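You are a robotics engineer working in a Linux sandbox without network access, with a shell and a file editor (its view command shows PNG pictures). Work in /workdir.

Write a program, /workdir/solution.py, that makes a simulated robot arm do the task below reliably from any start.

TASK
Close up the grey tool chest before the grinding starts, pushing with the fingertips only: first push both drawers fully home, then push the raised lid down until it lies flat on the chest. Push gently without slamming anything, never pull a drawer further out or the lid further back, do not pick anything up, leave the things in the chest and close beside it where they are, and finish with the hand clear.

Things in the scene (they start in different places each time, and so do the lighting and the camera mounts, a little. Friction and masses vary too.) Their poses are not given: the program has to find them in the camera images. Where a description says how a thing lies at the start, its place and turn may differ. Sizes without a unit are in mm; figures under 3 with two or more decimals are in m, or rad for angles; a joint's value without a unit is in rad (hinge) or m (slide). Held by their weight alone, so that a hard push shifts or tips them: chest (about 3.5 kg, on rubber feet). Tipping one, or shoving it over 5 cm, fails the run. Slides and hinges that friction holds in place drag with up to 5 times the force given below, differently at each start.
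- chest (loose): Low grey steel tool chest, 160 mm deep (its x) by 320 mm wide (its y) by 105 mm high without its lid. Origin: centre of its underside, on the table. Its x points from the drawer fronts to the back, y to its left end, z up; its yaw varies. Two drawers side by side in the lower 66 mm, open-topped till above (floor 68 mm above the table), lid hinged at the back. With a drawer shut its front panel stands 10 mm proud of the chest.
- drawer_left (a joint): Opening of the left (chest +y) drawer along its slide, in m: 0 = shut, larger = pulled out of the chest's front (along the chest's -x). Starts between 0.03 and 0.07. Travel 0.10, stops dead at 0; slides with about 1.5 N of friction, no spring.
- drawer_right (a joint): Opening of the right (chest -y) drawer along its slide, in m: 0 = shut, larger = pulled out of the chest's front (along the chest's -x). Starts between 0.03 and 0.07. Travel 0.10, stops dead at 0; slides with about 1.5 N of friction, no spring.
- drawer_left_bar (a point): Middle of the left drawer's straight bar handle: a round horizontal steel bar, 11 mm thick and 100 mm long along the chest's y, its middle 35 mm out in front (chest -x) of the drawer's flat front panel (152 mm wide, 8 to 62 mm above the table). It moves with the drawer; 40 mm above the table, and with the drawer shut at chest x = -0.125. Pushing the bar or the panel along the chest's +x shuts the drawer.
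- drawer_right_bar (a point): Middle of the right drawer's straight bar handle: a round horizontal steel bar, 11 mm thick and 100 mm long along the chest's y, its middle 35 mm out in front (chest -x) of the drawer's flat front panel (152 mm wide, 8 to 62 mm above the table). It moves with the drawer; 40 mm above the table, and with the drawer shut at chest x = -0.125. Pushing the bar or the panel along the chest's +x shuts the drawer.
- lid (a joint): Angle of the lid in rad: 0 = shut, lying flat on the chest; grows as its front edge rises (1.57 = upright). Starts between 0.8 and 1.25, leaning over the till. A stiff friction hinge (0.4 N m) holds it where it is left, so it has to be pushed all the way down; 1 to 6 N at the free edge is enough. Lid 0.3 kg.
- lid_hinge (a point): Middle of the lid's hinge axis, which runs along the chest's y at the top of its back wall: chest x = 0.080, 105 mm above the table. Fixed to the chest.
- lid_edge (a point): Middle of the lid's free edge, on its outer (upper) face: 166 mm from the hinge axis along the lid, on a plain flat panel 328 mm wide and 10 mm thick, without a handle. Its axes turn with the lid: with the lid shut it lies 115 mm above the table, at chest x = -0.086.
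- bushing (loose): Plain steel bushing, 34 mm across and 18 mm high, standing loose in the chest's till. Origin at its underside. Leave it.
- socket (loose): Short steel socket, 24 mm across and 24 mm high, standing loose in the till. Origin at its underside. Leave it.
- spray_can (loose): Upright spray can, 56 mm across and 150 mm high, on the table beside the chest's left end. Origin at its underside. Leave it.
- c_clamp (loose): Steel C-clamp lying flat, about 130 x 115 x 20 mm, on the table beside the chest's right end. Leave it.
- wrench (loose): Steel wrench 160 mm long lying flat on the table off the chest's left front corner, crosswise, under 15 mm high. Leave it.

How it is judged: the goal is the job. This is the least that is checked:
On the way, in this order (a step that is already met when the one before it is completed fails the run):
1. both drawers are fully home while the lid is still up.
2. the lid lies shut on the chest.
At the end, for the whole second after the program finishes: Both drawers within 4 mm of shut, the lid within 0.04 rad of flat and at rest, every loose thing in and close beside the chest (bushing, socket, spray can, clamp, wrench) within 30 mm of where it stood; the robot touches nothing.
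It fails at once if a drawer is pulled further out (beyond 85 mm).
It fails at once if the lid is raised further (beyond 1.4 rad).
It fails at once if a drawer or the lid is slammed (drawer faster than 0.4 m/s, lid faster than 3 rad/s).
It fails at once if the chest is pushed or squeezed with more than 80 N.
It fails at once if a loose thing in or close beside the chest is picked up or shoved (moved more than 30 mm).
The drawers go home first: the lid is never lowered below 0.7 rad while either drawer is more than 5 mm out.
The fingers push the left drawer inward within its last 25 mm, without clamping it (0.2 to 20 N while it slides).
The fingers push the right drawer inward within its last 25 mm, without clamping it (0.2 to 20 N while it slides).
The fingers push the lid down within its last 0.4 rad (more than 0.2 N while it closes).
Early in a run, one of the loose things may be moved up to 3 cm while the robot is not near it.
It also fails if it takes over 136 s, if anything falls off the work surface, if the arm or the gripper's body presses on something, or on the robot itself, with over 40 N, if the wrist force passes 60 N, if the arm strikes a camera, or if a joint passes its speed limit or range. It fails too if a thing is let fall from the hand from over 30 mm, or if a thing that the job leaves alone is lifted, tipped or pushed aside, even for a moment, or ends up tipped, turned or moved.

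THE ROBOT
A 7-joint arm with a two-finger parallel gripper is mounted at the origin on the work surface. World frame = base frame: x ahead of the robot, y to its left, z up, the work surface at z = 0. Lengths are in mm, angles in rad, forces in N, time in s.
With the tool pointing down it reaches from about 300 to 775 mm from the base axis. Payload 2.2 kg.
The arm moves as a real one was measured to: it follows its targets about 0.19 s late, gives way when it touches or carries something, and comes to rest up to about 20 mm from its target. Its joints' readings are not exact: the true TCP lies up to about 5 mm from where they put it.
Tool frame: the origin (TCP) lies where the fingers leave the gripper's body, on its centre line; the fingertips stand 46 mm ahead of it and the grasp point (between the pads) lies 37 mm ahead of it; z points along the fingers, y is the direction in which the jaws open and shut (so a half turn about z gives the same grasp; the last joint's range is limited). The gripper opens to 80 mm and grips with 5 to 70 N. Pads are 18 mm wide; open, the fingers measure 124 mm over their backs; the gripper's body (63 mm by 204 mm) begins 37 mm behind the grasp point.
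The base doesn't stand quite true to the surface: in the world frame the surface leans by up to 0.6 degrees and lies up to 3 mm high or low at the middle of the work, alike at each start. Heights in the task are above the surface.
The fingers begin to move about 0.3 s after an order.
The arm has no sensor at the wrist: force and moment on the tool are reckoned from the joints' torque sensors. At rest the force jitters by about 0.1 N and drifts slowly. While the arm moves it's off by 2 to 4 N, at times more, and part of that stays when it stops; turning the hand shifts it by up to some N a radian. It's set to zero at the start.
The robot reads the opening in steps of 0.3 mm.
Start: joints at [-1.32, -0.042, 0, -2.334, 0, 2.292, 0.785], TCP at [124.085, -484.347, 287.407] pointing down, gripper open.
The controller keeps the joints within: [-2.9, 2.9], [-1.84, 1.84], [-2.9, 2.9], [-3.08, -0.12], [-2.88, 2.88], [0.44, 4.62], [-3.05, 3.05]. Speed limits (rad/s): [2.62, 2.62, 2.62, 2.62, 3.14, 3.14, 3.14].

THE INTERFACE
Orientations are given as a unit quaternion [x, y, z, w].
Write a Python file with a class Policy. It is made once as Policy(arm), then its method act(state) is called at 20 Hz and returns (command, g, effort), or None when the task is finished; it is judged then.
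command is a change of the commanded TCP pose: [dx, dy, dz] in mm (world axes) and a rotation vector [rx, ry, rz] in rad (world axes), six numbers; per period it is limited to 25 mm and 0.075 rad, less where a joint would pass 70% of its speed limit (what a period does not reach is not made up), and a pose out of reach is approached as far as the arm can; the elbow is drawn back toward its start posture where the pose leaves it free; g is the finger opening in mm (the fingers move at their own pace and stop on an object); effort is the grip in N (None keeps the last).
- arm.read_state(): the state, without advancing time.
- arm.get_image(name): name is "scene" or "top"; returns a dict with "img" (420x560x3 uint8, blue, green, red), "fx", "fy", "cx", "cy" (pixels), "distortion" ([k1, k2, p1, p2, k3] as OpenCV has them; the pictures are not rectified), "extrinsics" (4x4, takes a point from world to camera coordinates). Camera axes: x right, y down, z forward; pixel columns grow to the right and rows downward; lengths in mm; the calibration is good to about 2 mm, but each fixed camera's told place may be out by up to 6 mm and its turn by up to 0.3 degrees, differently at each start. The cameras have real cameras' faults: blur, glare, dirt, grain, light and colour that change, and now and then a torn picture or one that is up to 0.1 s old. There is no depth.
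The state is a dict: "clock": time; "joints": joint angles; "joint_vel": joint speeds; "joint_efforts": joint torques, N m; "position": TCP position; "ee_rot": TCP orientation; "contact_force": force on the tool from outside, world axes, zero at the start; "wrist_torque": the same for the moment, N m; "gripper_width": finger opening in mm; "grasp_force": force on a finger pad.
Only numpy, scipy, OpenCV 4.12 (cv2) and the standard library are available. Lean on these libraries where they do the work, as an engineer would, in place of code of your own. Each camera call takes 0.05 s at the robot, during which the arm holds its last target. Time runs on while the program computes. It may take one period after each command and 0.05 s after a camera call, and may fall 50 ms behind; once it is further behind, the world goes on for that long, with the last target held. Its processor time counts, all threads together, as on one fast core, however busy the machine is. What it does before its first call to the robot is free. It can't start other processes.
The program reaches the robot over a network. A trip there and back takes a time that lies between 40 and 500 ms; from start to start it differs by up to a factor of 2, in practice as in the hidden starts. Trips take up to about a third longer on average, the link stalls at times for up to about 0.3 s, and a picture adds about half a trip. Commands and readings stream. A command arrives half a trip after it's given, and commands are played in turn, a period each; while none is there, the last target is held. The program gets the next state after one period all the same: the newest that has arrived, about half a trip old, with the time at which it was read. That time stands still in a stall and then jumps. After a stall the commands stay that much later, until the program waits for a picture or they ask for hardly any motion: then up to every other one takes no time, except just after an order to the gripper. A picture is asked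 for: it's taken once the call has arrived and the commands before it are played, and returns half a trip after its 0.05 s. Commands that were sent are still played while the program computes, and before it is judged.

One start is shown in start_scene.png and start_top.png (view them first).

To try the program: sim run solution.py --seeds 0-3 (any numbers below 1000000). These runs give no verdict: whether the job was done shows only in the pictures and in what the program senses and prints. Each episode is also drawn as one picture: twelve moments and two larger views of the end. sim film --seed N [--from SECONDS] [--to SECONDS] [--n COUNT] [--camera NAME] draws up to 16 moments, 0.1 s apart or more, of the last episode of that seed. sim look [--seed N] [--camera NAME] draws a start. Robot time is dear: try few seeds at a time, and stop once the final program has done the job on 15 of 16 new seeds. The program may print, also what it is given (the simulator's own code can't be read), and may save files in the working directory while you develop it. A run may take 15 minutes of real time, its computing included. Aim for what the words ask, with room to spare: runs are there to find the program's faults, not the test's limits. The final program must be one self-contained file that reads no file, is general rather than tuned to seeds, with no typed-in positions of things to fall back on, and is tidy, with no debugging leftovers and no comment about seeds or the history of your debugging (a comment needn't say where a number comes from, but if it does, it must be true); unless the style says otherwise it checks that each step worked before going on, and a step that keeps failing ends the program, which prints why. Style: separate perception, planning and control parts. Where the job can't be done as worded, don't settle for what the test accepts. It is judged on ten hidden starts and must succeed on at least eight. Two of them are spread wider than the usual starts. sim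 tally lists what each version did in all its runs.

View /workdir/start_scene.png

View /workdir/start_top.png

```bash
cd /workdir; ls -la; sim --help; sim run --help; sim look --help; nproc; python3 -c "import cv2,scipy,numpy;print(cv2.__version__,scipy.__version__,numpy.__version__)"
```

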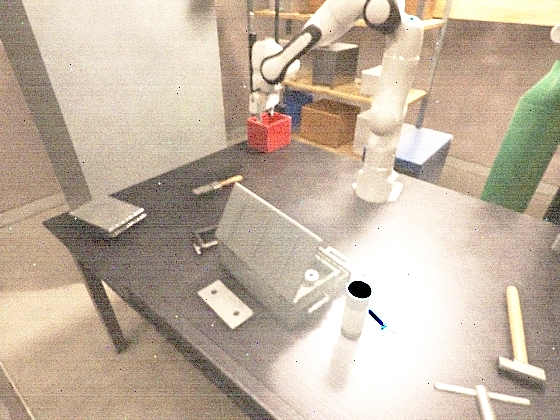

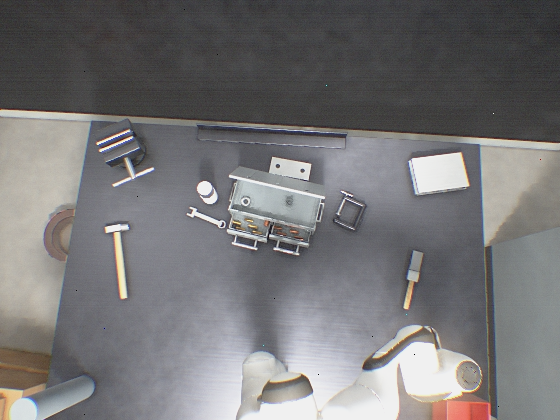

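```text
total 868
drwxr-xr-x  3 agent agent   4096 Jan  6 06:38 .
drwxr-xr-x 23 root  root    4096 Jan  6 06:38 ..
drwxr-xr-x  2 agent agent   4096 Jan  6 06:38 pics
-rw-r--r--  1 agent agent 513886 Jan  1  1970 start_scene.png
-rw-r--r--  1 agent agent 358574 Jan  1  1970 start_top.png
usage: sim [-h] {run,look,film,tally} ...

positional arguments:
  {run,look,film,tally}

options:
  -h, --help            show this help message and exit
usage: sim run [-h] [--seeds SEEDS] [--film] program

positional arguments:
  program

options:
  -h, --help     show this help message and exit
  --seeds SEEDS
  --film
usage: sim look [-h] [--seed SEED] [--camera CAMERA]

options:
  -h, --help       show this help message and exit
  --seed SEED
  --camera CAMERA
4
4.12.0 1.16.1 2.3.5
```

```bash
cd /workdir; for s in 0 1 2 3; do sim look --seed $s; done; sim look --seed 0 --camera top; ls pics; sim tally
```

```text
picture: /workdir/pics/look_1.png
picture: /workdir/pics/look_2.png
picture: /workdir/pics/look_3.png
picture: /workdir/pics/look_4.png
picture: /workdir/pics/look_5.png
look_1.png
look_2.png
look_3.png
look_4.png
look_5.png
no runs yet
```

View /workdir/pics/look_1.png

View /workdir/pics/look_5.png

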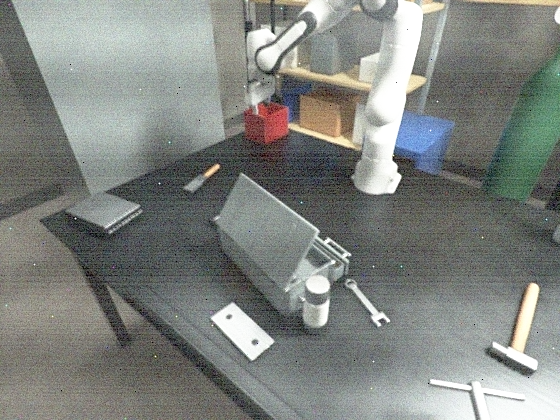

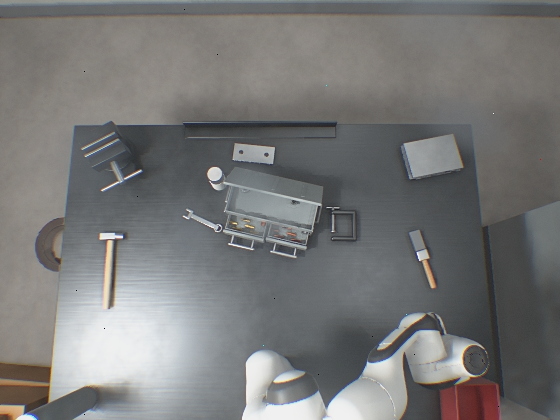

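```bash
cd /workdir; mkdir -p data dev; cat > dev/cap.py <<'E'
import pickle,time,os,glob
class Policy:
    def __init__(s,arm): s.arm=arm
    def act(s,st):
        d={'state':st,'top':[],'scene':[]}
        for i in range(4):
            for c in('top','scene'):
                d[c].append(s.arm.get_image(c))
        print(st, s.arm.read_state()['clock'])
        for c in('top','scene'):
            print({k:v for k,v in d[c][0].items() if k!='img'})
        n=len(glob.glob('/workdir/data/cap_*'))
        pickle.dump(d,open('/workdir/data/cap_%02d_%d.pkl'%(n,os.getpid()),'wb'))
        return None
E
time sim run dev/cap.py --seeds 0-1; ls data pics
```

```text
seed 0: ran (4.96 s)
  peaks (forces smoothed over 0.04 s; joint_speed as a share of its limit): {'wrist_N': 0.07, 'joint_speed': 0.0}
  printed:
    {'clock': 0.0, 'joints': array([-1.32010892e+00, -3.85784484e-02,  1.16847361e-04, -2.33494496e+00,
           -1.07070340e-07,  2.29254715e+00,  7.85416502e-01]), 'joint_vel': array([-0.00105663, -0.00111556, -0.00058525, -0.00031312,  0.0005145 ,
            0.00169599,  0.00022022]), 'joint_efforts': array([  0.02859282, -27.23347787,   0.07422508,  21.12649849,
             0.46362971,   2.41266558,   0.05496833]), 'position': array([ 123.99498058, -483.98064686,  285.52411437]), 'ee_rot': array([ 0.78998724, -0.61312031, -0.00151006, -0.00116903]), 'contact_force': array([0., 0., 0.]), 'wrist_torque': array([-0.00266473, -0.00172365, -0.00400818]), 'grasp_force': 0.0, 'gripper_width': 80.47800000000001} 3.5167
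    {'fx': 405.2241666666667, 'fy': 405.0491666666667, 'cx': 279.6808333333333, 'cy': 214.36499999999998, 'distortion': array([-7.390e-03, -5.318e-02, -5.800e-04,  2.000e-05,  3.621e-02]), 'extrinsics': array([[-7.28235778e-03, -9.99972491e-01,  1.40842932e-03,
            -2.15843485e+01],
           [-9.81360082e-01,  6.87630855e-03, -1.92054957e-01,
             5.73182782e+02],
           [ 1.92039989e-01, -2.78078922e-03, -9.81383162e-01,
             1.43968967e+03],
           [ 0.00000000e+00,  0.00000000e+00,  0.00000000e+00,
             1.00000000e+00]])}
    {'fx': 338.3625, 'fy': 337.89875, 'cx': 286.79749999999996, 'cy': 213.6475, 'distortion': array([0., 0., 0., 0., 0.]), 'extrinsics': array([[-6.23932302e-01,  7.81412788e-01,  1.01260581e-02,
             3.41152804e+02],
           [ 4.56074081e-01,  3.74620987e-01, -8.07251850e-01,
            -1.11829759e+02],
           [-6.34590353e-01, -4.99052272e-01, -5.90120254e-01,
             1.38564631e+03],
           [ 0.00000000e+00,  0.00000000e+00,  0.00000000e+00,
             1.00000000e+00]])}
seed 1: ran (5.74 s)
  peaks (forces smoothed over 0.04 s; joint_speed as a share of its limit): {'wrist_N': 0.07, 'joint_speed': 0.0}
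  printed:
    {'clock': 0.0, 'joints': array([-1.32009833e+00, -3.85687381e-02,  1.02070914e-04, -2.33495551e+00,
            2.88604451e-06,  2.29257517e+00,  7.85395559e-01]), 'joint_vel': array([-0.00089789, -0.00071241,  0.00148587,  0.000626  ,  0.00065077,
            0.00087198,  0.00053123]), 'joint_efforts': array([  0.03716264, -27.16971025,   0.10488051,  21.20240673,
             0.52043311,   2.43715681,   0.0539699 ]), 'position': array([ 123.99332871, -483.98161947,  285.51718242]), 'ee_rot': array([ 0.78999178, -0.61311448, -0.00150611, -0.00116777]), 'contact_force': array([0., 0., 0.]), 'wrist_torque': array([ 0.00395531, -0.00904958,  0.00267741]), 'grasp_force': 0.0, 'gripper_width': 80.47800000000001} 4.25
    {'fx': 405.2241666666667, 'fy': 405.0491666666667, 'cx': 279.6808333333333, 'cy': 214.36499999999998, 'distortion': array([-7.390e-03, -5.318e-02, -5.800e-04,  2.000e-05,  3.621e-02]), 'extrinsics': array([[-3.78744011e-02, -9.99243614e-01, -8.81645331e-03,
             1.28472069e+01],
           [-9.79364802e-01,  3.88707984e-02, -1.98327119e-01,
             5.69554170e+02],
           [ 1.98519809e-01,  1.12300321e-03, -9.80096232e-01,
             1.46010450e+03],
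           [ 0.00000000e+00,  0.00000000e+00,  0.00000000e+00,
             1.00000000e+00]])}
    {'fx': 338.3625, 'fy': 337.89875, 'cx': 286.79749999999996, 'cy': 213.6475, 'distortion': array([0., 0., 0., 0., 0.]), 'extrinsics': array([[-5.97102435e-01,  8.02117692e-01,  8.71151820e-03,
             3.20953380e+02],
           [ 4.58298092e-01,  3.50033363e-01, -8.16969708e-01,
            -1.20931209e+02],
           [-6.58355179e-01, -4.83822130e-01, -5.76614781e-01,
             1.36518534e+03],
           [ 0.00000000e+00,  0.00000000e+00,  0.00000000e+00,
             1.00000000e+00]])}
2 run
data:
cap_00_1173.pkl
cap_01_1172.pkl

pics:
look_1.png
look_2.png
look_3.png
look_4.png
look_5.png

real	0m14.653s
user	0m0.036s
sys	0m0.004s
```

```bash
cd /workdir; sed -i 's/print(st, .*/pass/; s/print({k.*/print(c,d[c][0]["extrinsics"][:3,3].round(1))/' dev/cap.py; sim run dev/cap.py --seeds 2-15 | grep -E "seed|top" > data/idx.txt; cat data/idx.txt
cat > dev/idx.py <<'E'
import pickle,glob,re,os,numpy as np
t=open('data/idx.txt').read()
m=[(0,[-21.6,573.2,1439.7]),(1,[12.8,569.6,1460.1])]+[(int(a),[float(x) for x in b.split()]) for a,b in re.findall(r'seed (\d+):.*\n\s*top \[(.*)\]',t)]
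for f in glob.glob('data/cap_*'):
    d=pickle.load(open(f,'rb'))
    for s,v in m:
        if np.abs(d['top'][0]['extrinsics'][:3,3]-v).max()<.2: os.rename(f,'data/s%d.pkl'%s)
E
python3 dev/idx.py; ls data
cat > dev/mont.py <<'E'
import pickle,cv2,numpy as np
for c,(x0,y0,w,h) in (('top',(170,120,220,165)),('scene',(160,150,260,195))):
  for k in (0,1):
    ims=[]
    for s in range(k*8,k*8+8):
        d=pickle.load(open('data/s%d.pkl'%s,'rb'))
        im=np.median([i['img'] for i in d[c]],0).astype(np.uint8)
        im=cv2.resize(im[y0:y0+h,x0:x0+w],(600,450),interpolation=cv2.INTER_CUBIC)
        cv2.putText(im,str(s),(5,25),0,.8,(0,255,255),2);ims.append(im)
    ims.append(ims[0]*0)
    cv2.imwrite('pics/m_%s%d.png'%(c,k),np.vstack([np.hstack(ims[i:i+3]) for i in(0,3,6)]))
E
python3 dev/mont.py
```

View /workdir/pics/m_top0.png

View /workdir/pics/m_scene0.png

View /workdir/pics/m_top1.png

View /workdir/pics/m_scene1.png

```text
seed 2: ran (5.12 s)
    top [ -35.2  576.9 1464.5]
seed 3: ran (5.58 s, 0.05 s of it while the program computed)
    top [ -11.9  552.3 1477.8]
seed 4: ran (5.19 s)
    top [ -51.   570.3 1462.9]
seed 5: ran (5.03 s)
    top [ -15.4  563.5 1454.8]
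seed 6: ran (5.94 s)
    top [ -35.7  575.7 1457.8]
seed 7: ran (6.6 s)
    top [ -56.9  567.  1442.6]
seed 8: ran (5.83 s)
    top [ -48.7  569.9 1460.9]
seed 9: ran (5.58 s)
    top [   6.9  582.  1462.1]
seed 10: ran (5.01 s)
    top [ -42.4  548.4 1485.5]
seed 11: ran (4.83 s)
    top [   1.6  566.9 1473.7]
seed 12: ran (4.82 s)
    top [ -25.4  570.3 1456.1]
seed 13: ran (4.74 s)
    top [  -6.   567.9 1474.4]
seed 14: ran (6.46 s)
    top [ -34.3  549.3 1470.8]
seed 15: ran (4.93 s)
    top [  -7.   556.8 1471.9]
idx.txt
s0.pkl
s1.pkl
s10.pkl
s11.pkl
s12.pkl
s13.pkl
s14.pkl
s15.pkl
s2.pkl
s3.pkl
s4.pkl
s5.pkl
s6.pkl
s7.pkl
s8.pkl
s9.pkl
```

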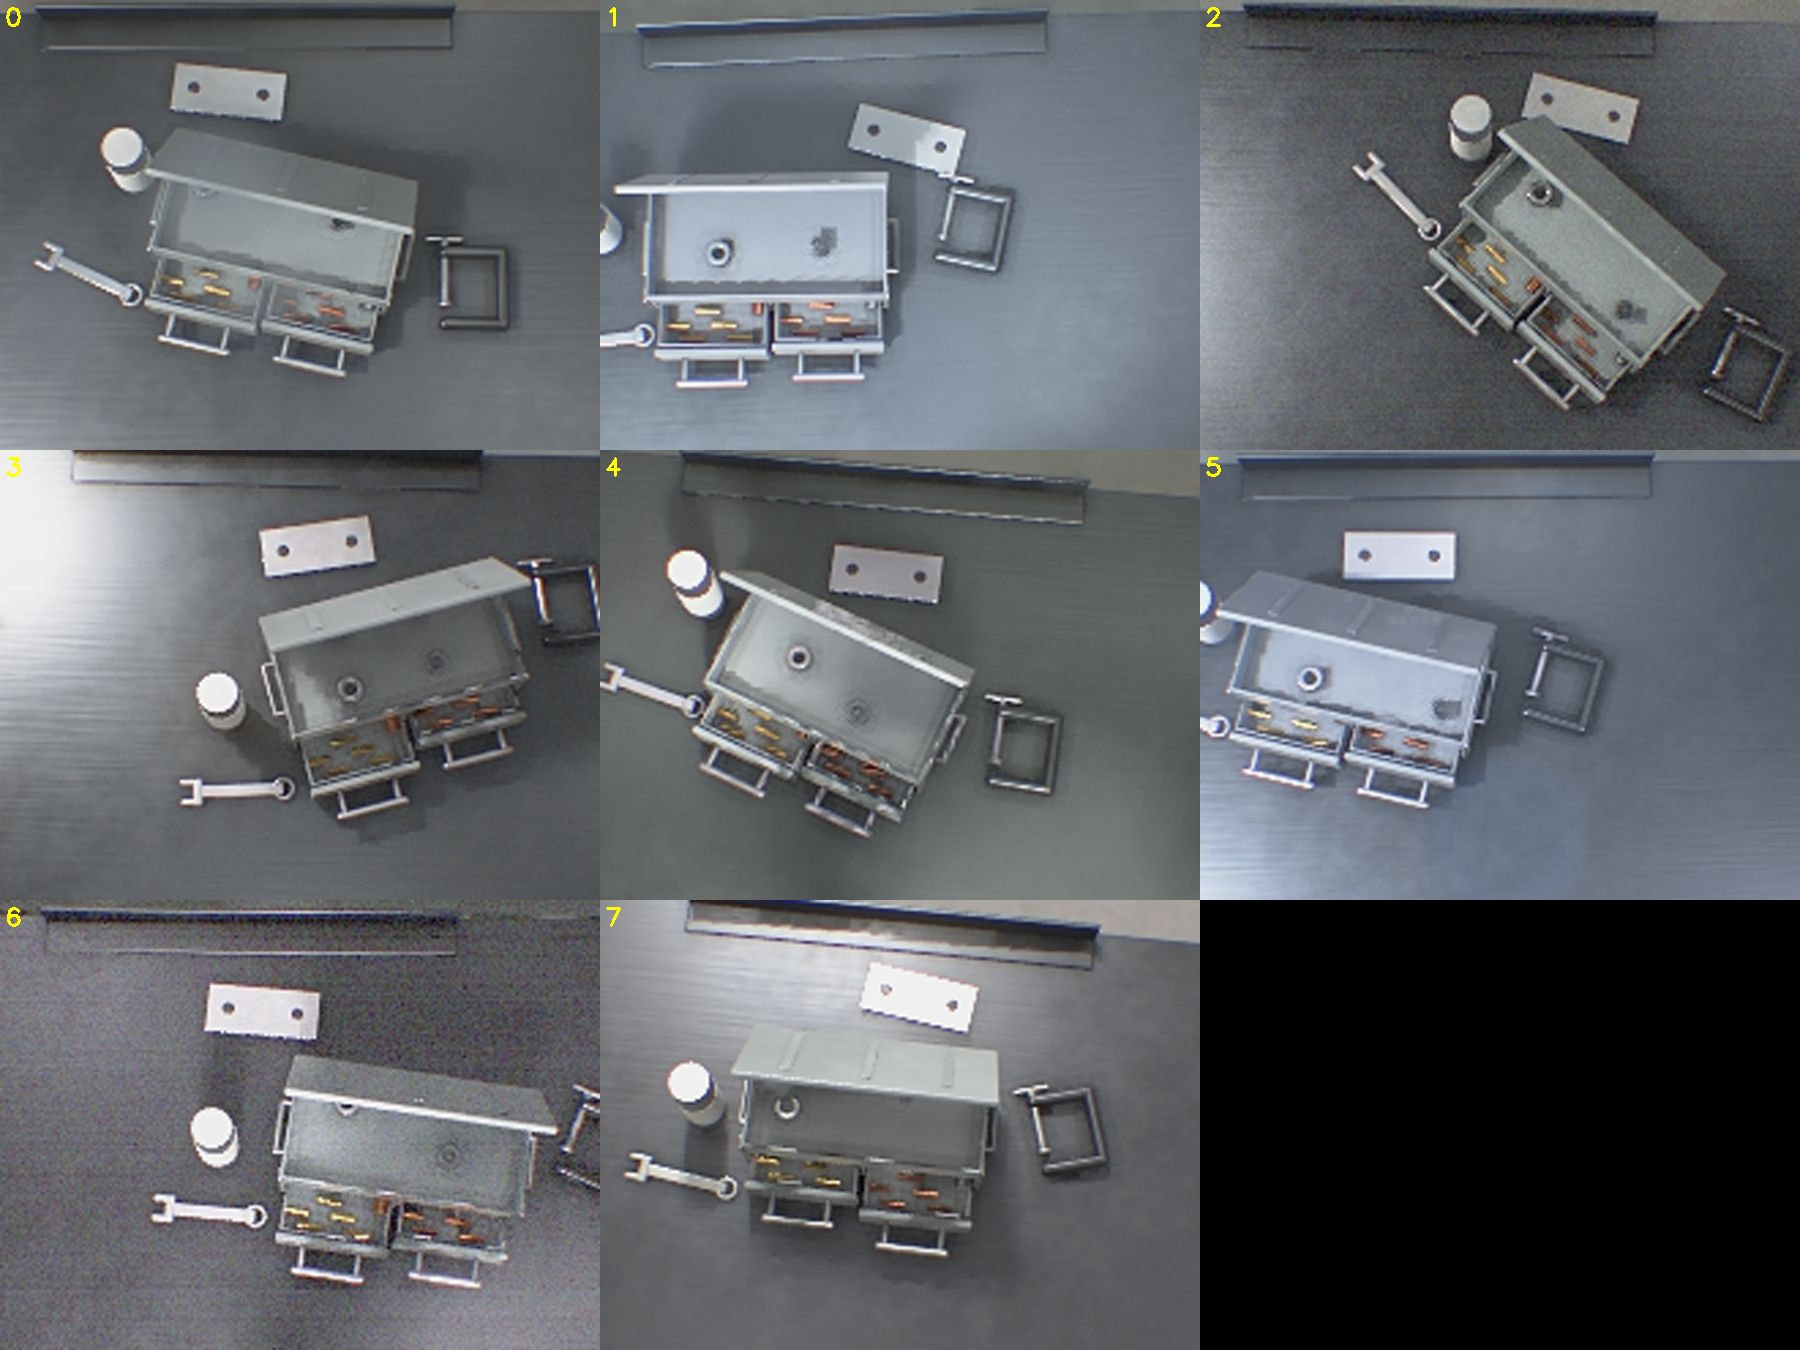

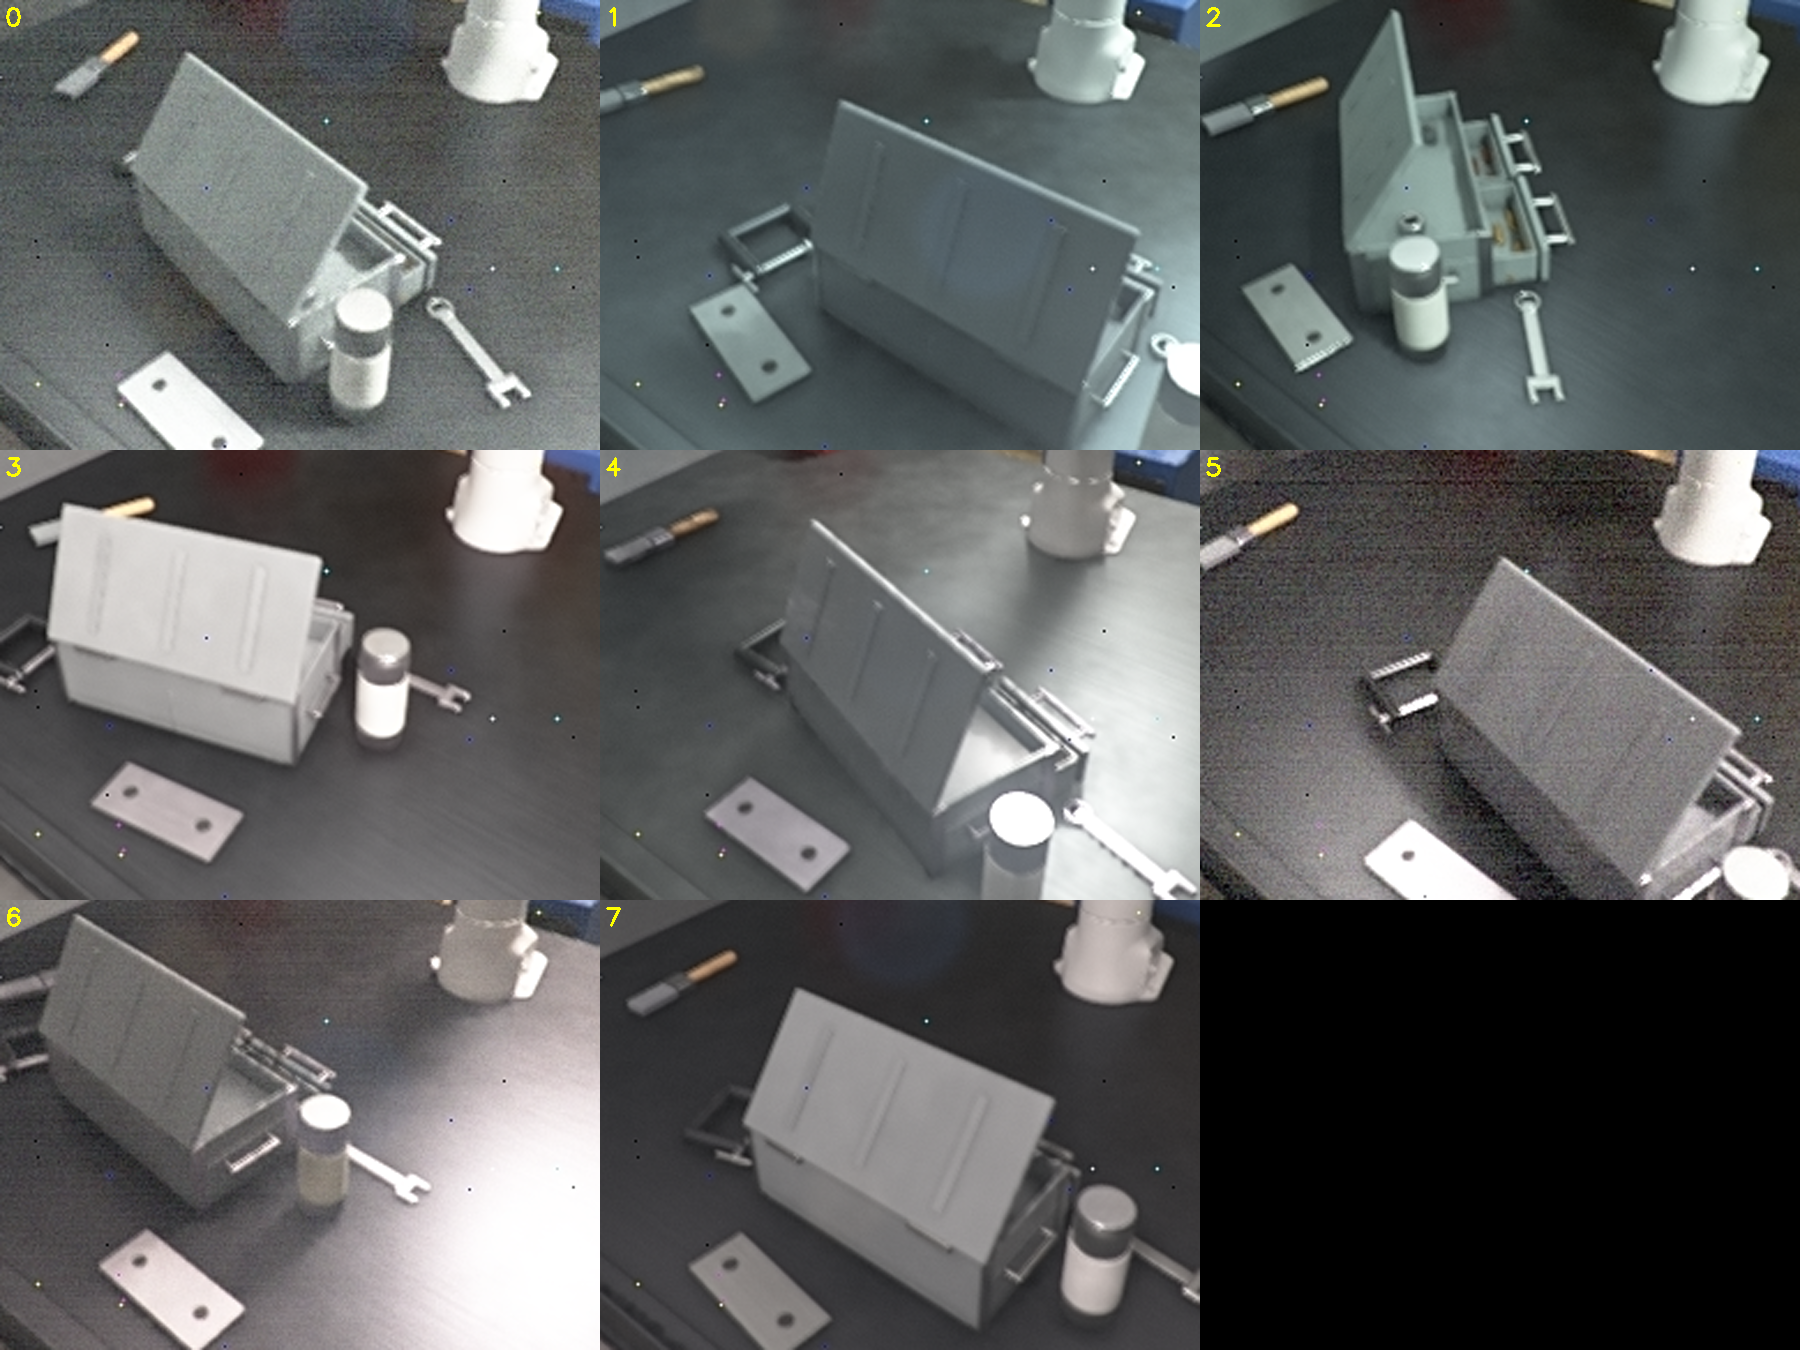

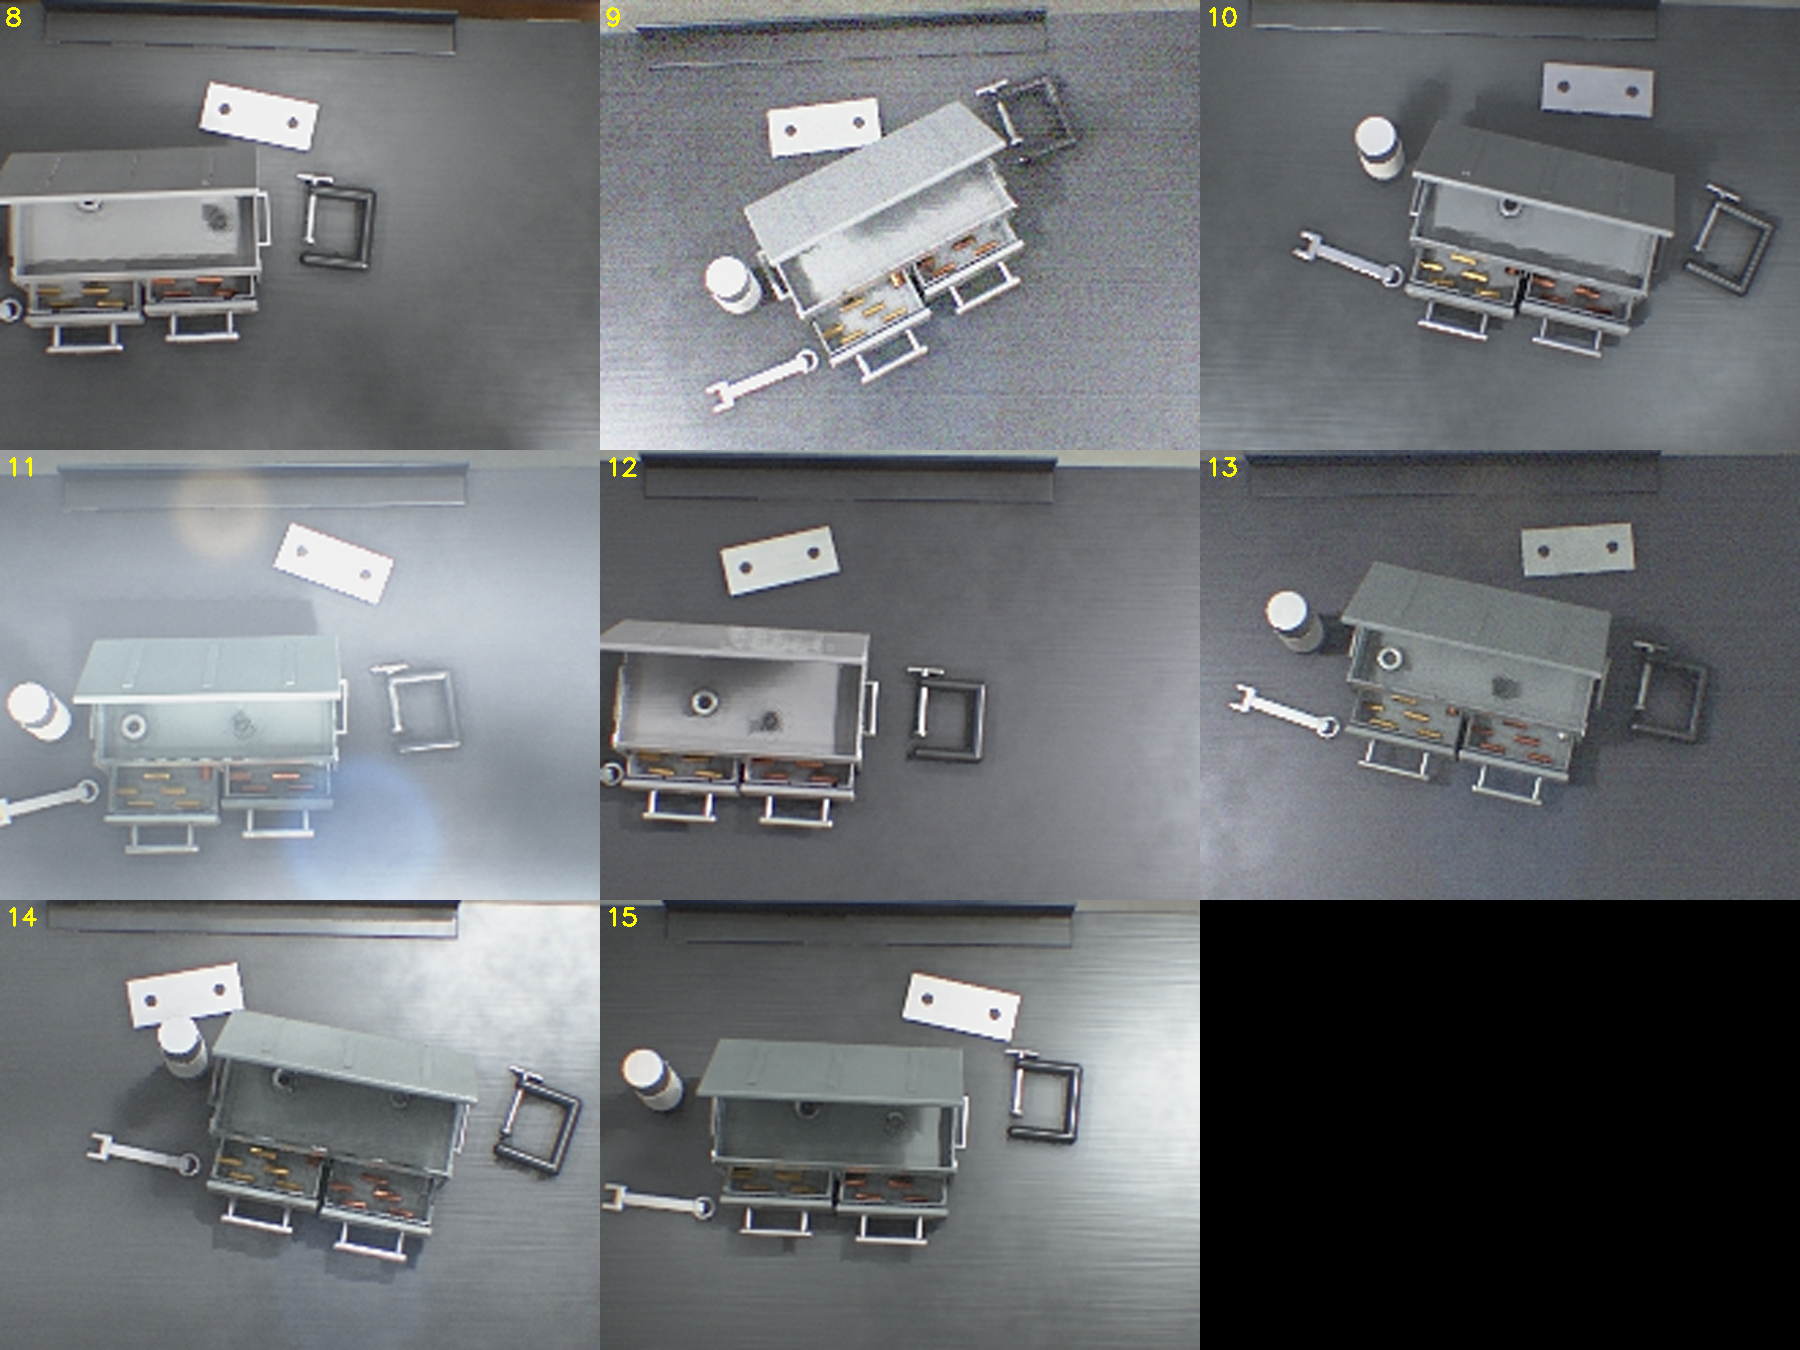

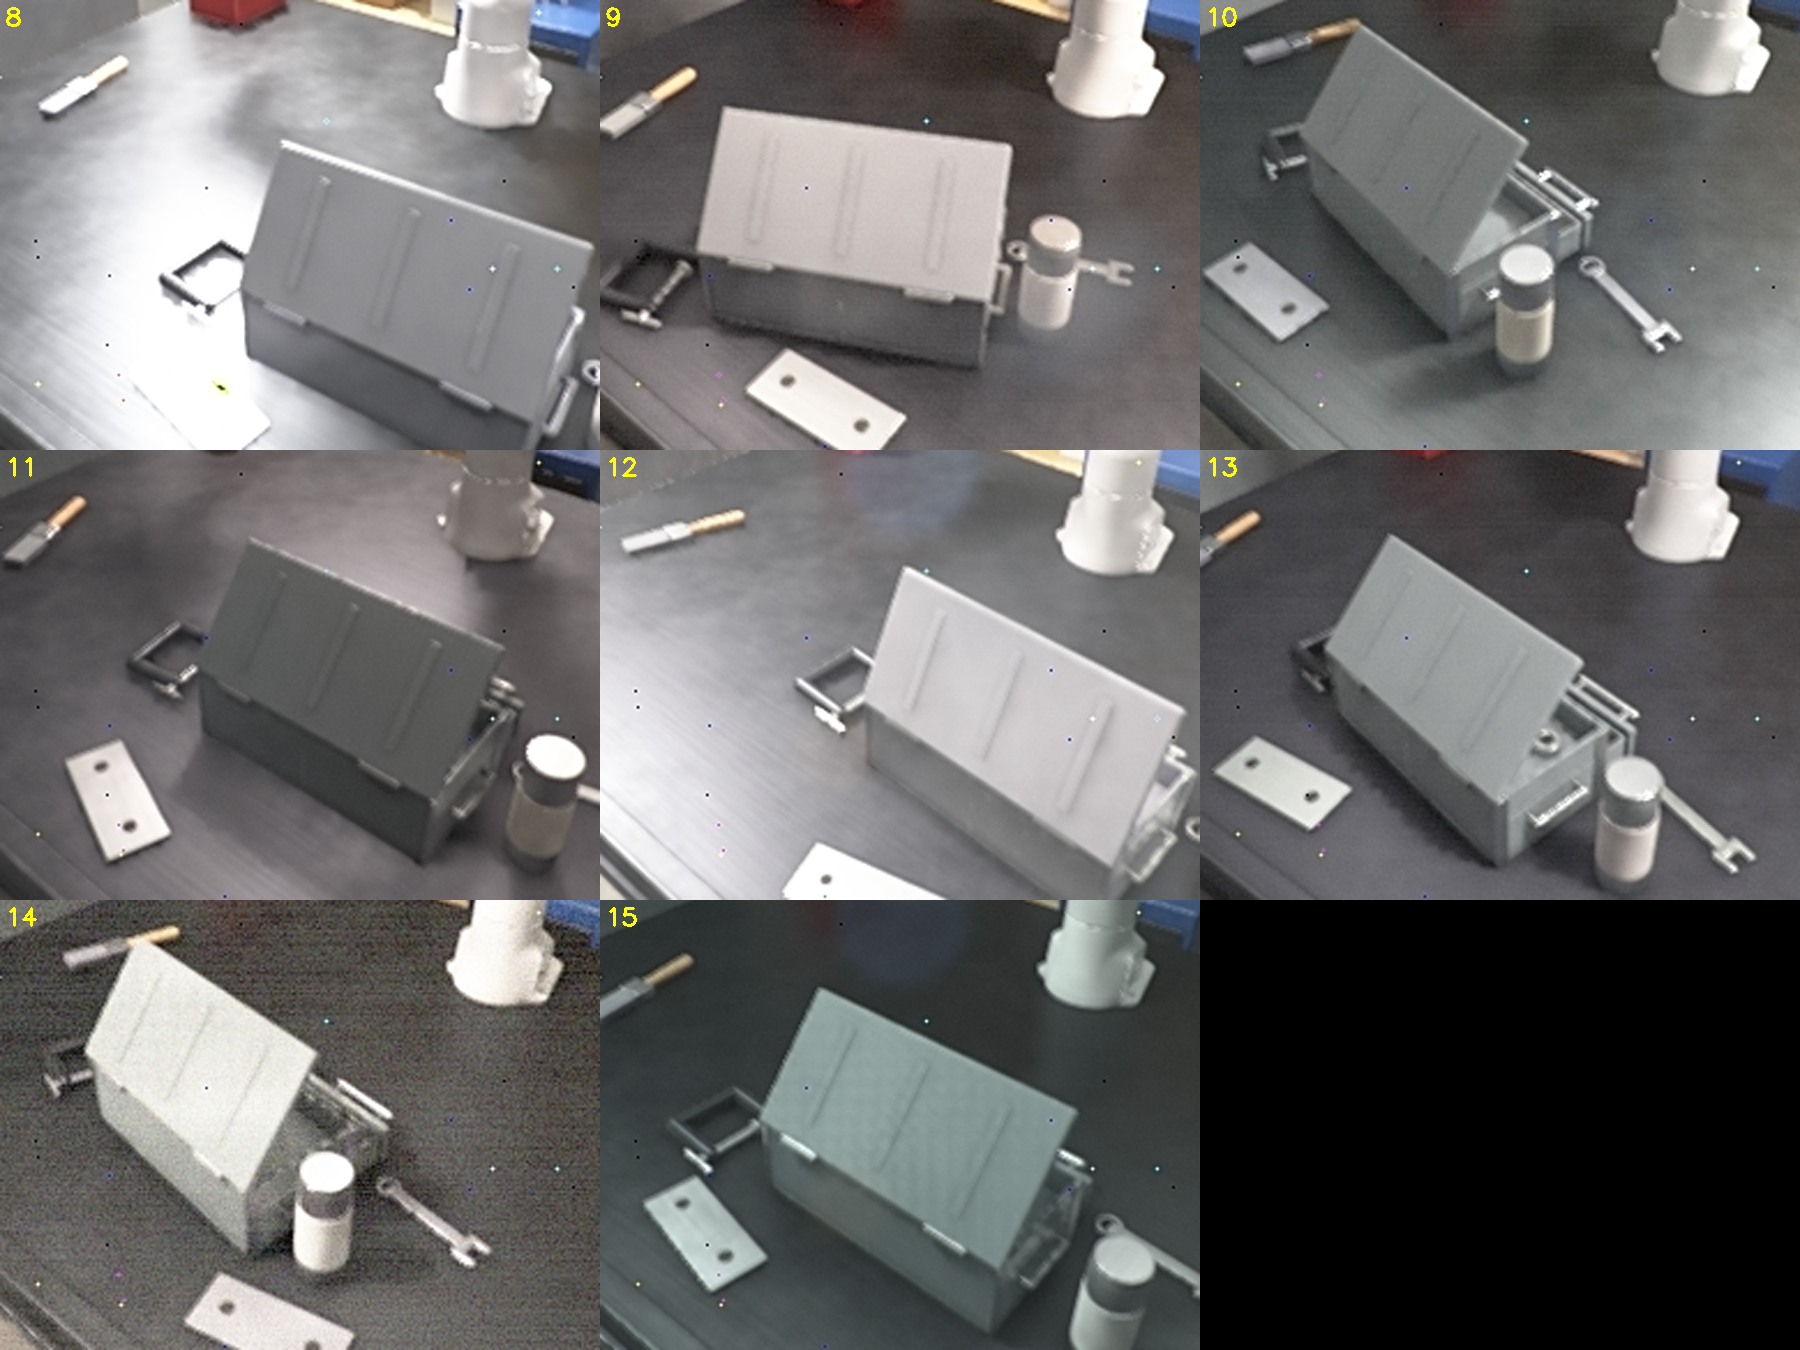

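```bash
cd /workdir; cat > dev/z.py <<'E'
import pickle,cv2,numpy as np
def rect(im,c,z,x0,y0,yaw,res=.6,W=420,H=380):
    u,v=np.meshgrid(np.arange(0,W,res),np.arange(0,H,res))
    cx=130-v; cy=W/2-u
    P=np.stack([x0+cx*np.cos(yaw)-cy*np.sin(yaw),y0+cx*np.sin(yaw)+cy*np.cos(yaw),0*u+z],-1).reshape(-1,3)
    E=c['extrinsics'];K=np.array([[c['fx'],0,c['cx']],[0,c['fy'],c['cy']],[0,0,1]])
    p=cv2.projectPoints(P,cv2.Rodrigues(E[:3,:3])[0],E[:3,3],K,c['distortion'])[0].reshape(u.shape+(2,)).astype('f4')
    return cv2.remap(im,p,None,cv2.INTER_CUBIC)
o=[]
for s,x,y in((1,570,160),(7,570,40)):
    d=pickle.load(open('data/s%d.pkl'%s,'rb'));im=np.mean([i['img'] for i in d['top']],0).astype('u1')
    o.append(rect(im,d['top'][0],40,x,y,0))
    for c in d:
        if c!='state':E=d[c][0]['extrinsics'];print(c,-E[:3,:3].T@E[:3,3])
cv2.imwrite('pics/z.png',np.hstack(o))
o=[]
for s in range(16):
    d=pickle.load(open('data/s%d.pkl'%s,'rb'))
    a,b=[cv2.GaussianBlur(d['top'][i]['img'].mean(2),(0,0),1) for i in (0,3)]
    o.append(np.clip(128+4*(a-b*a.mean()/b.mean()),0,255)[90:330,100:460].astype('u1'))
cv2.imwrite('pics/z2.png',np.vstack([np.hstack(o[i:i+4]) for i in range(0,16,4)]))
E
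python3 dev/z.py
```

View /workdir/pics/z.png

View /workdir/pics/z2.png

```text
top [ 268.42821963  -10.94123798 1544.11422732]
scene [1145.84142236  445.3944507   685.59291773]
top [ 265.17092881  -20.37428618 1528.14482839]
scene [1137.29480977  449.62677329  684.95884428]
```

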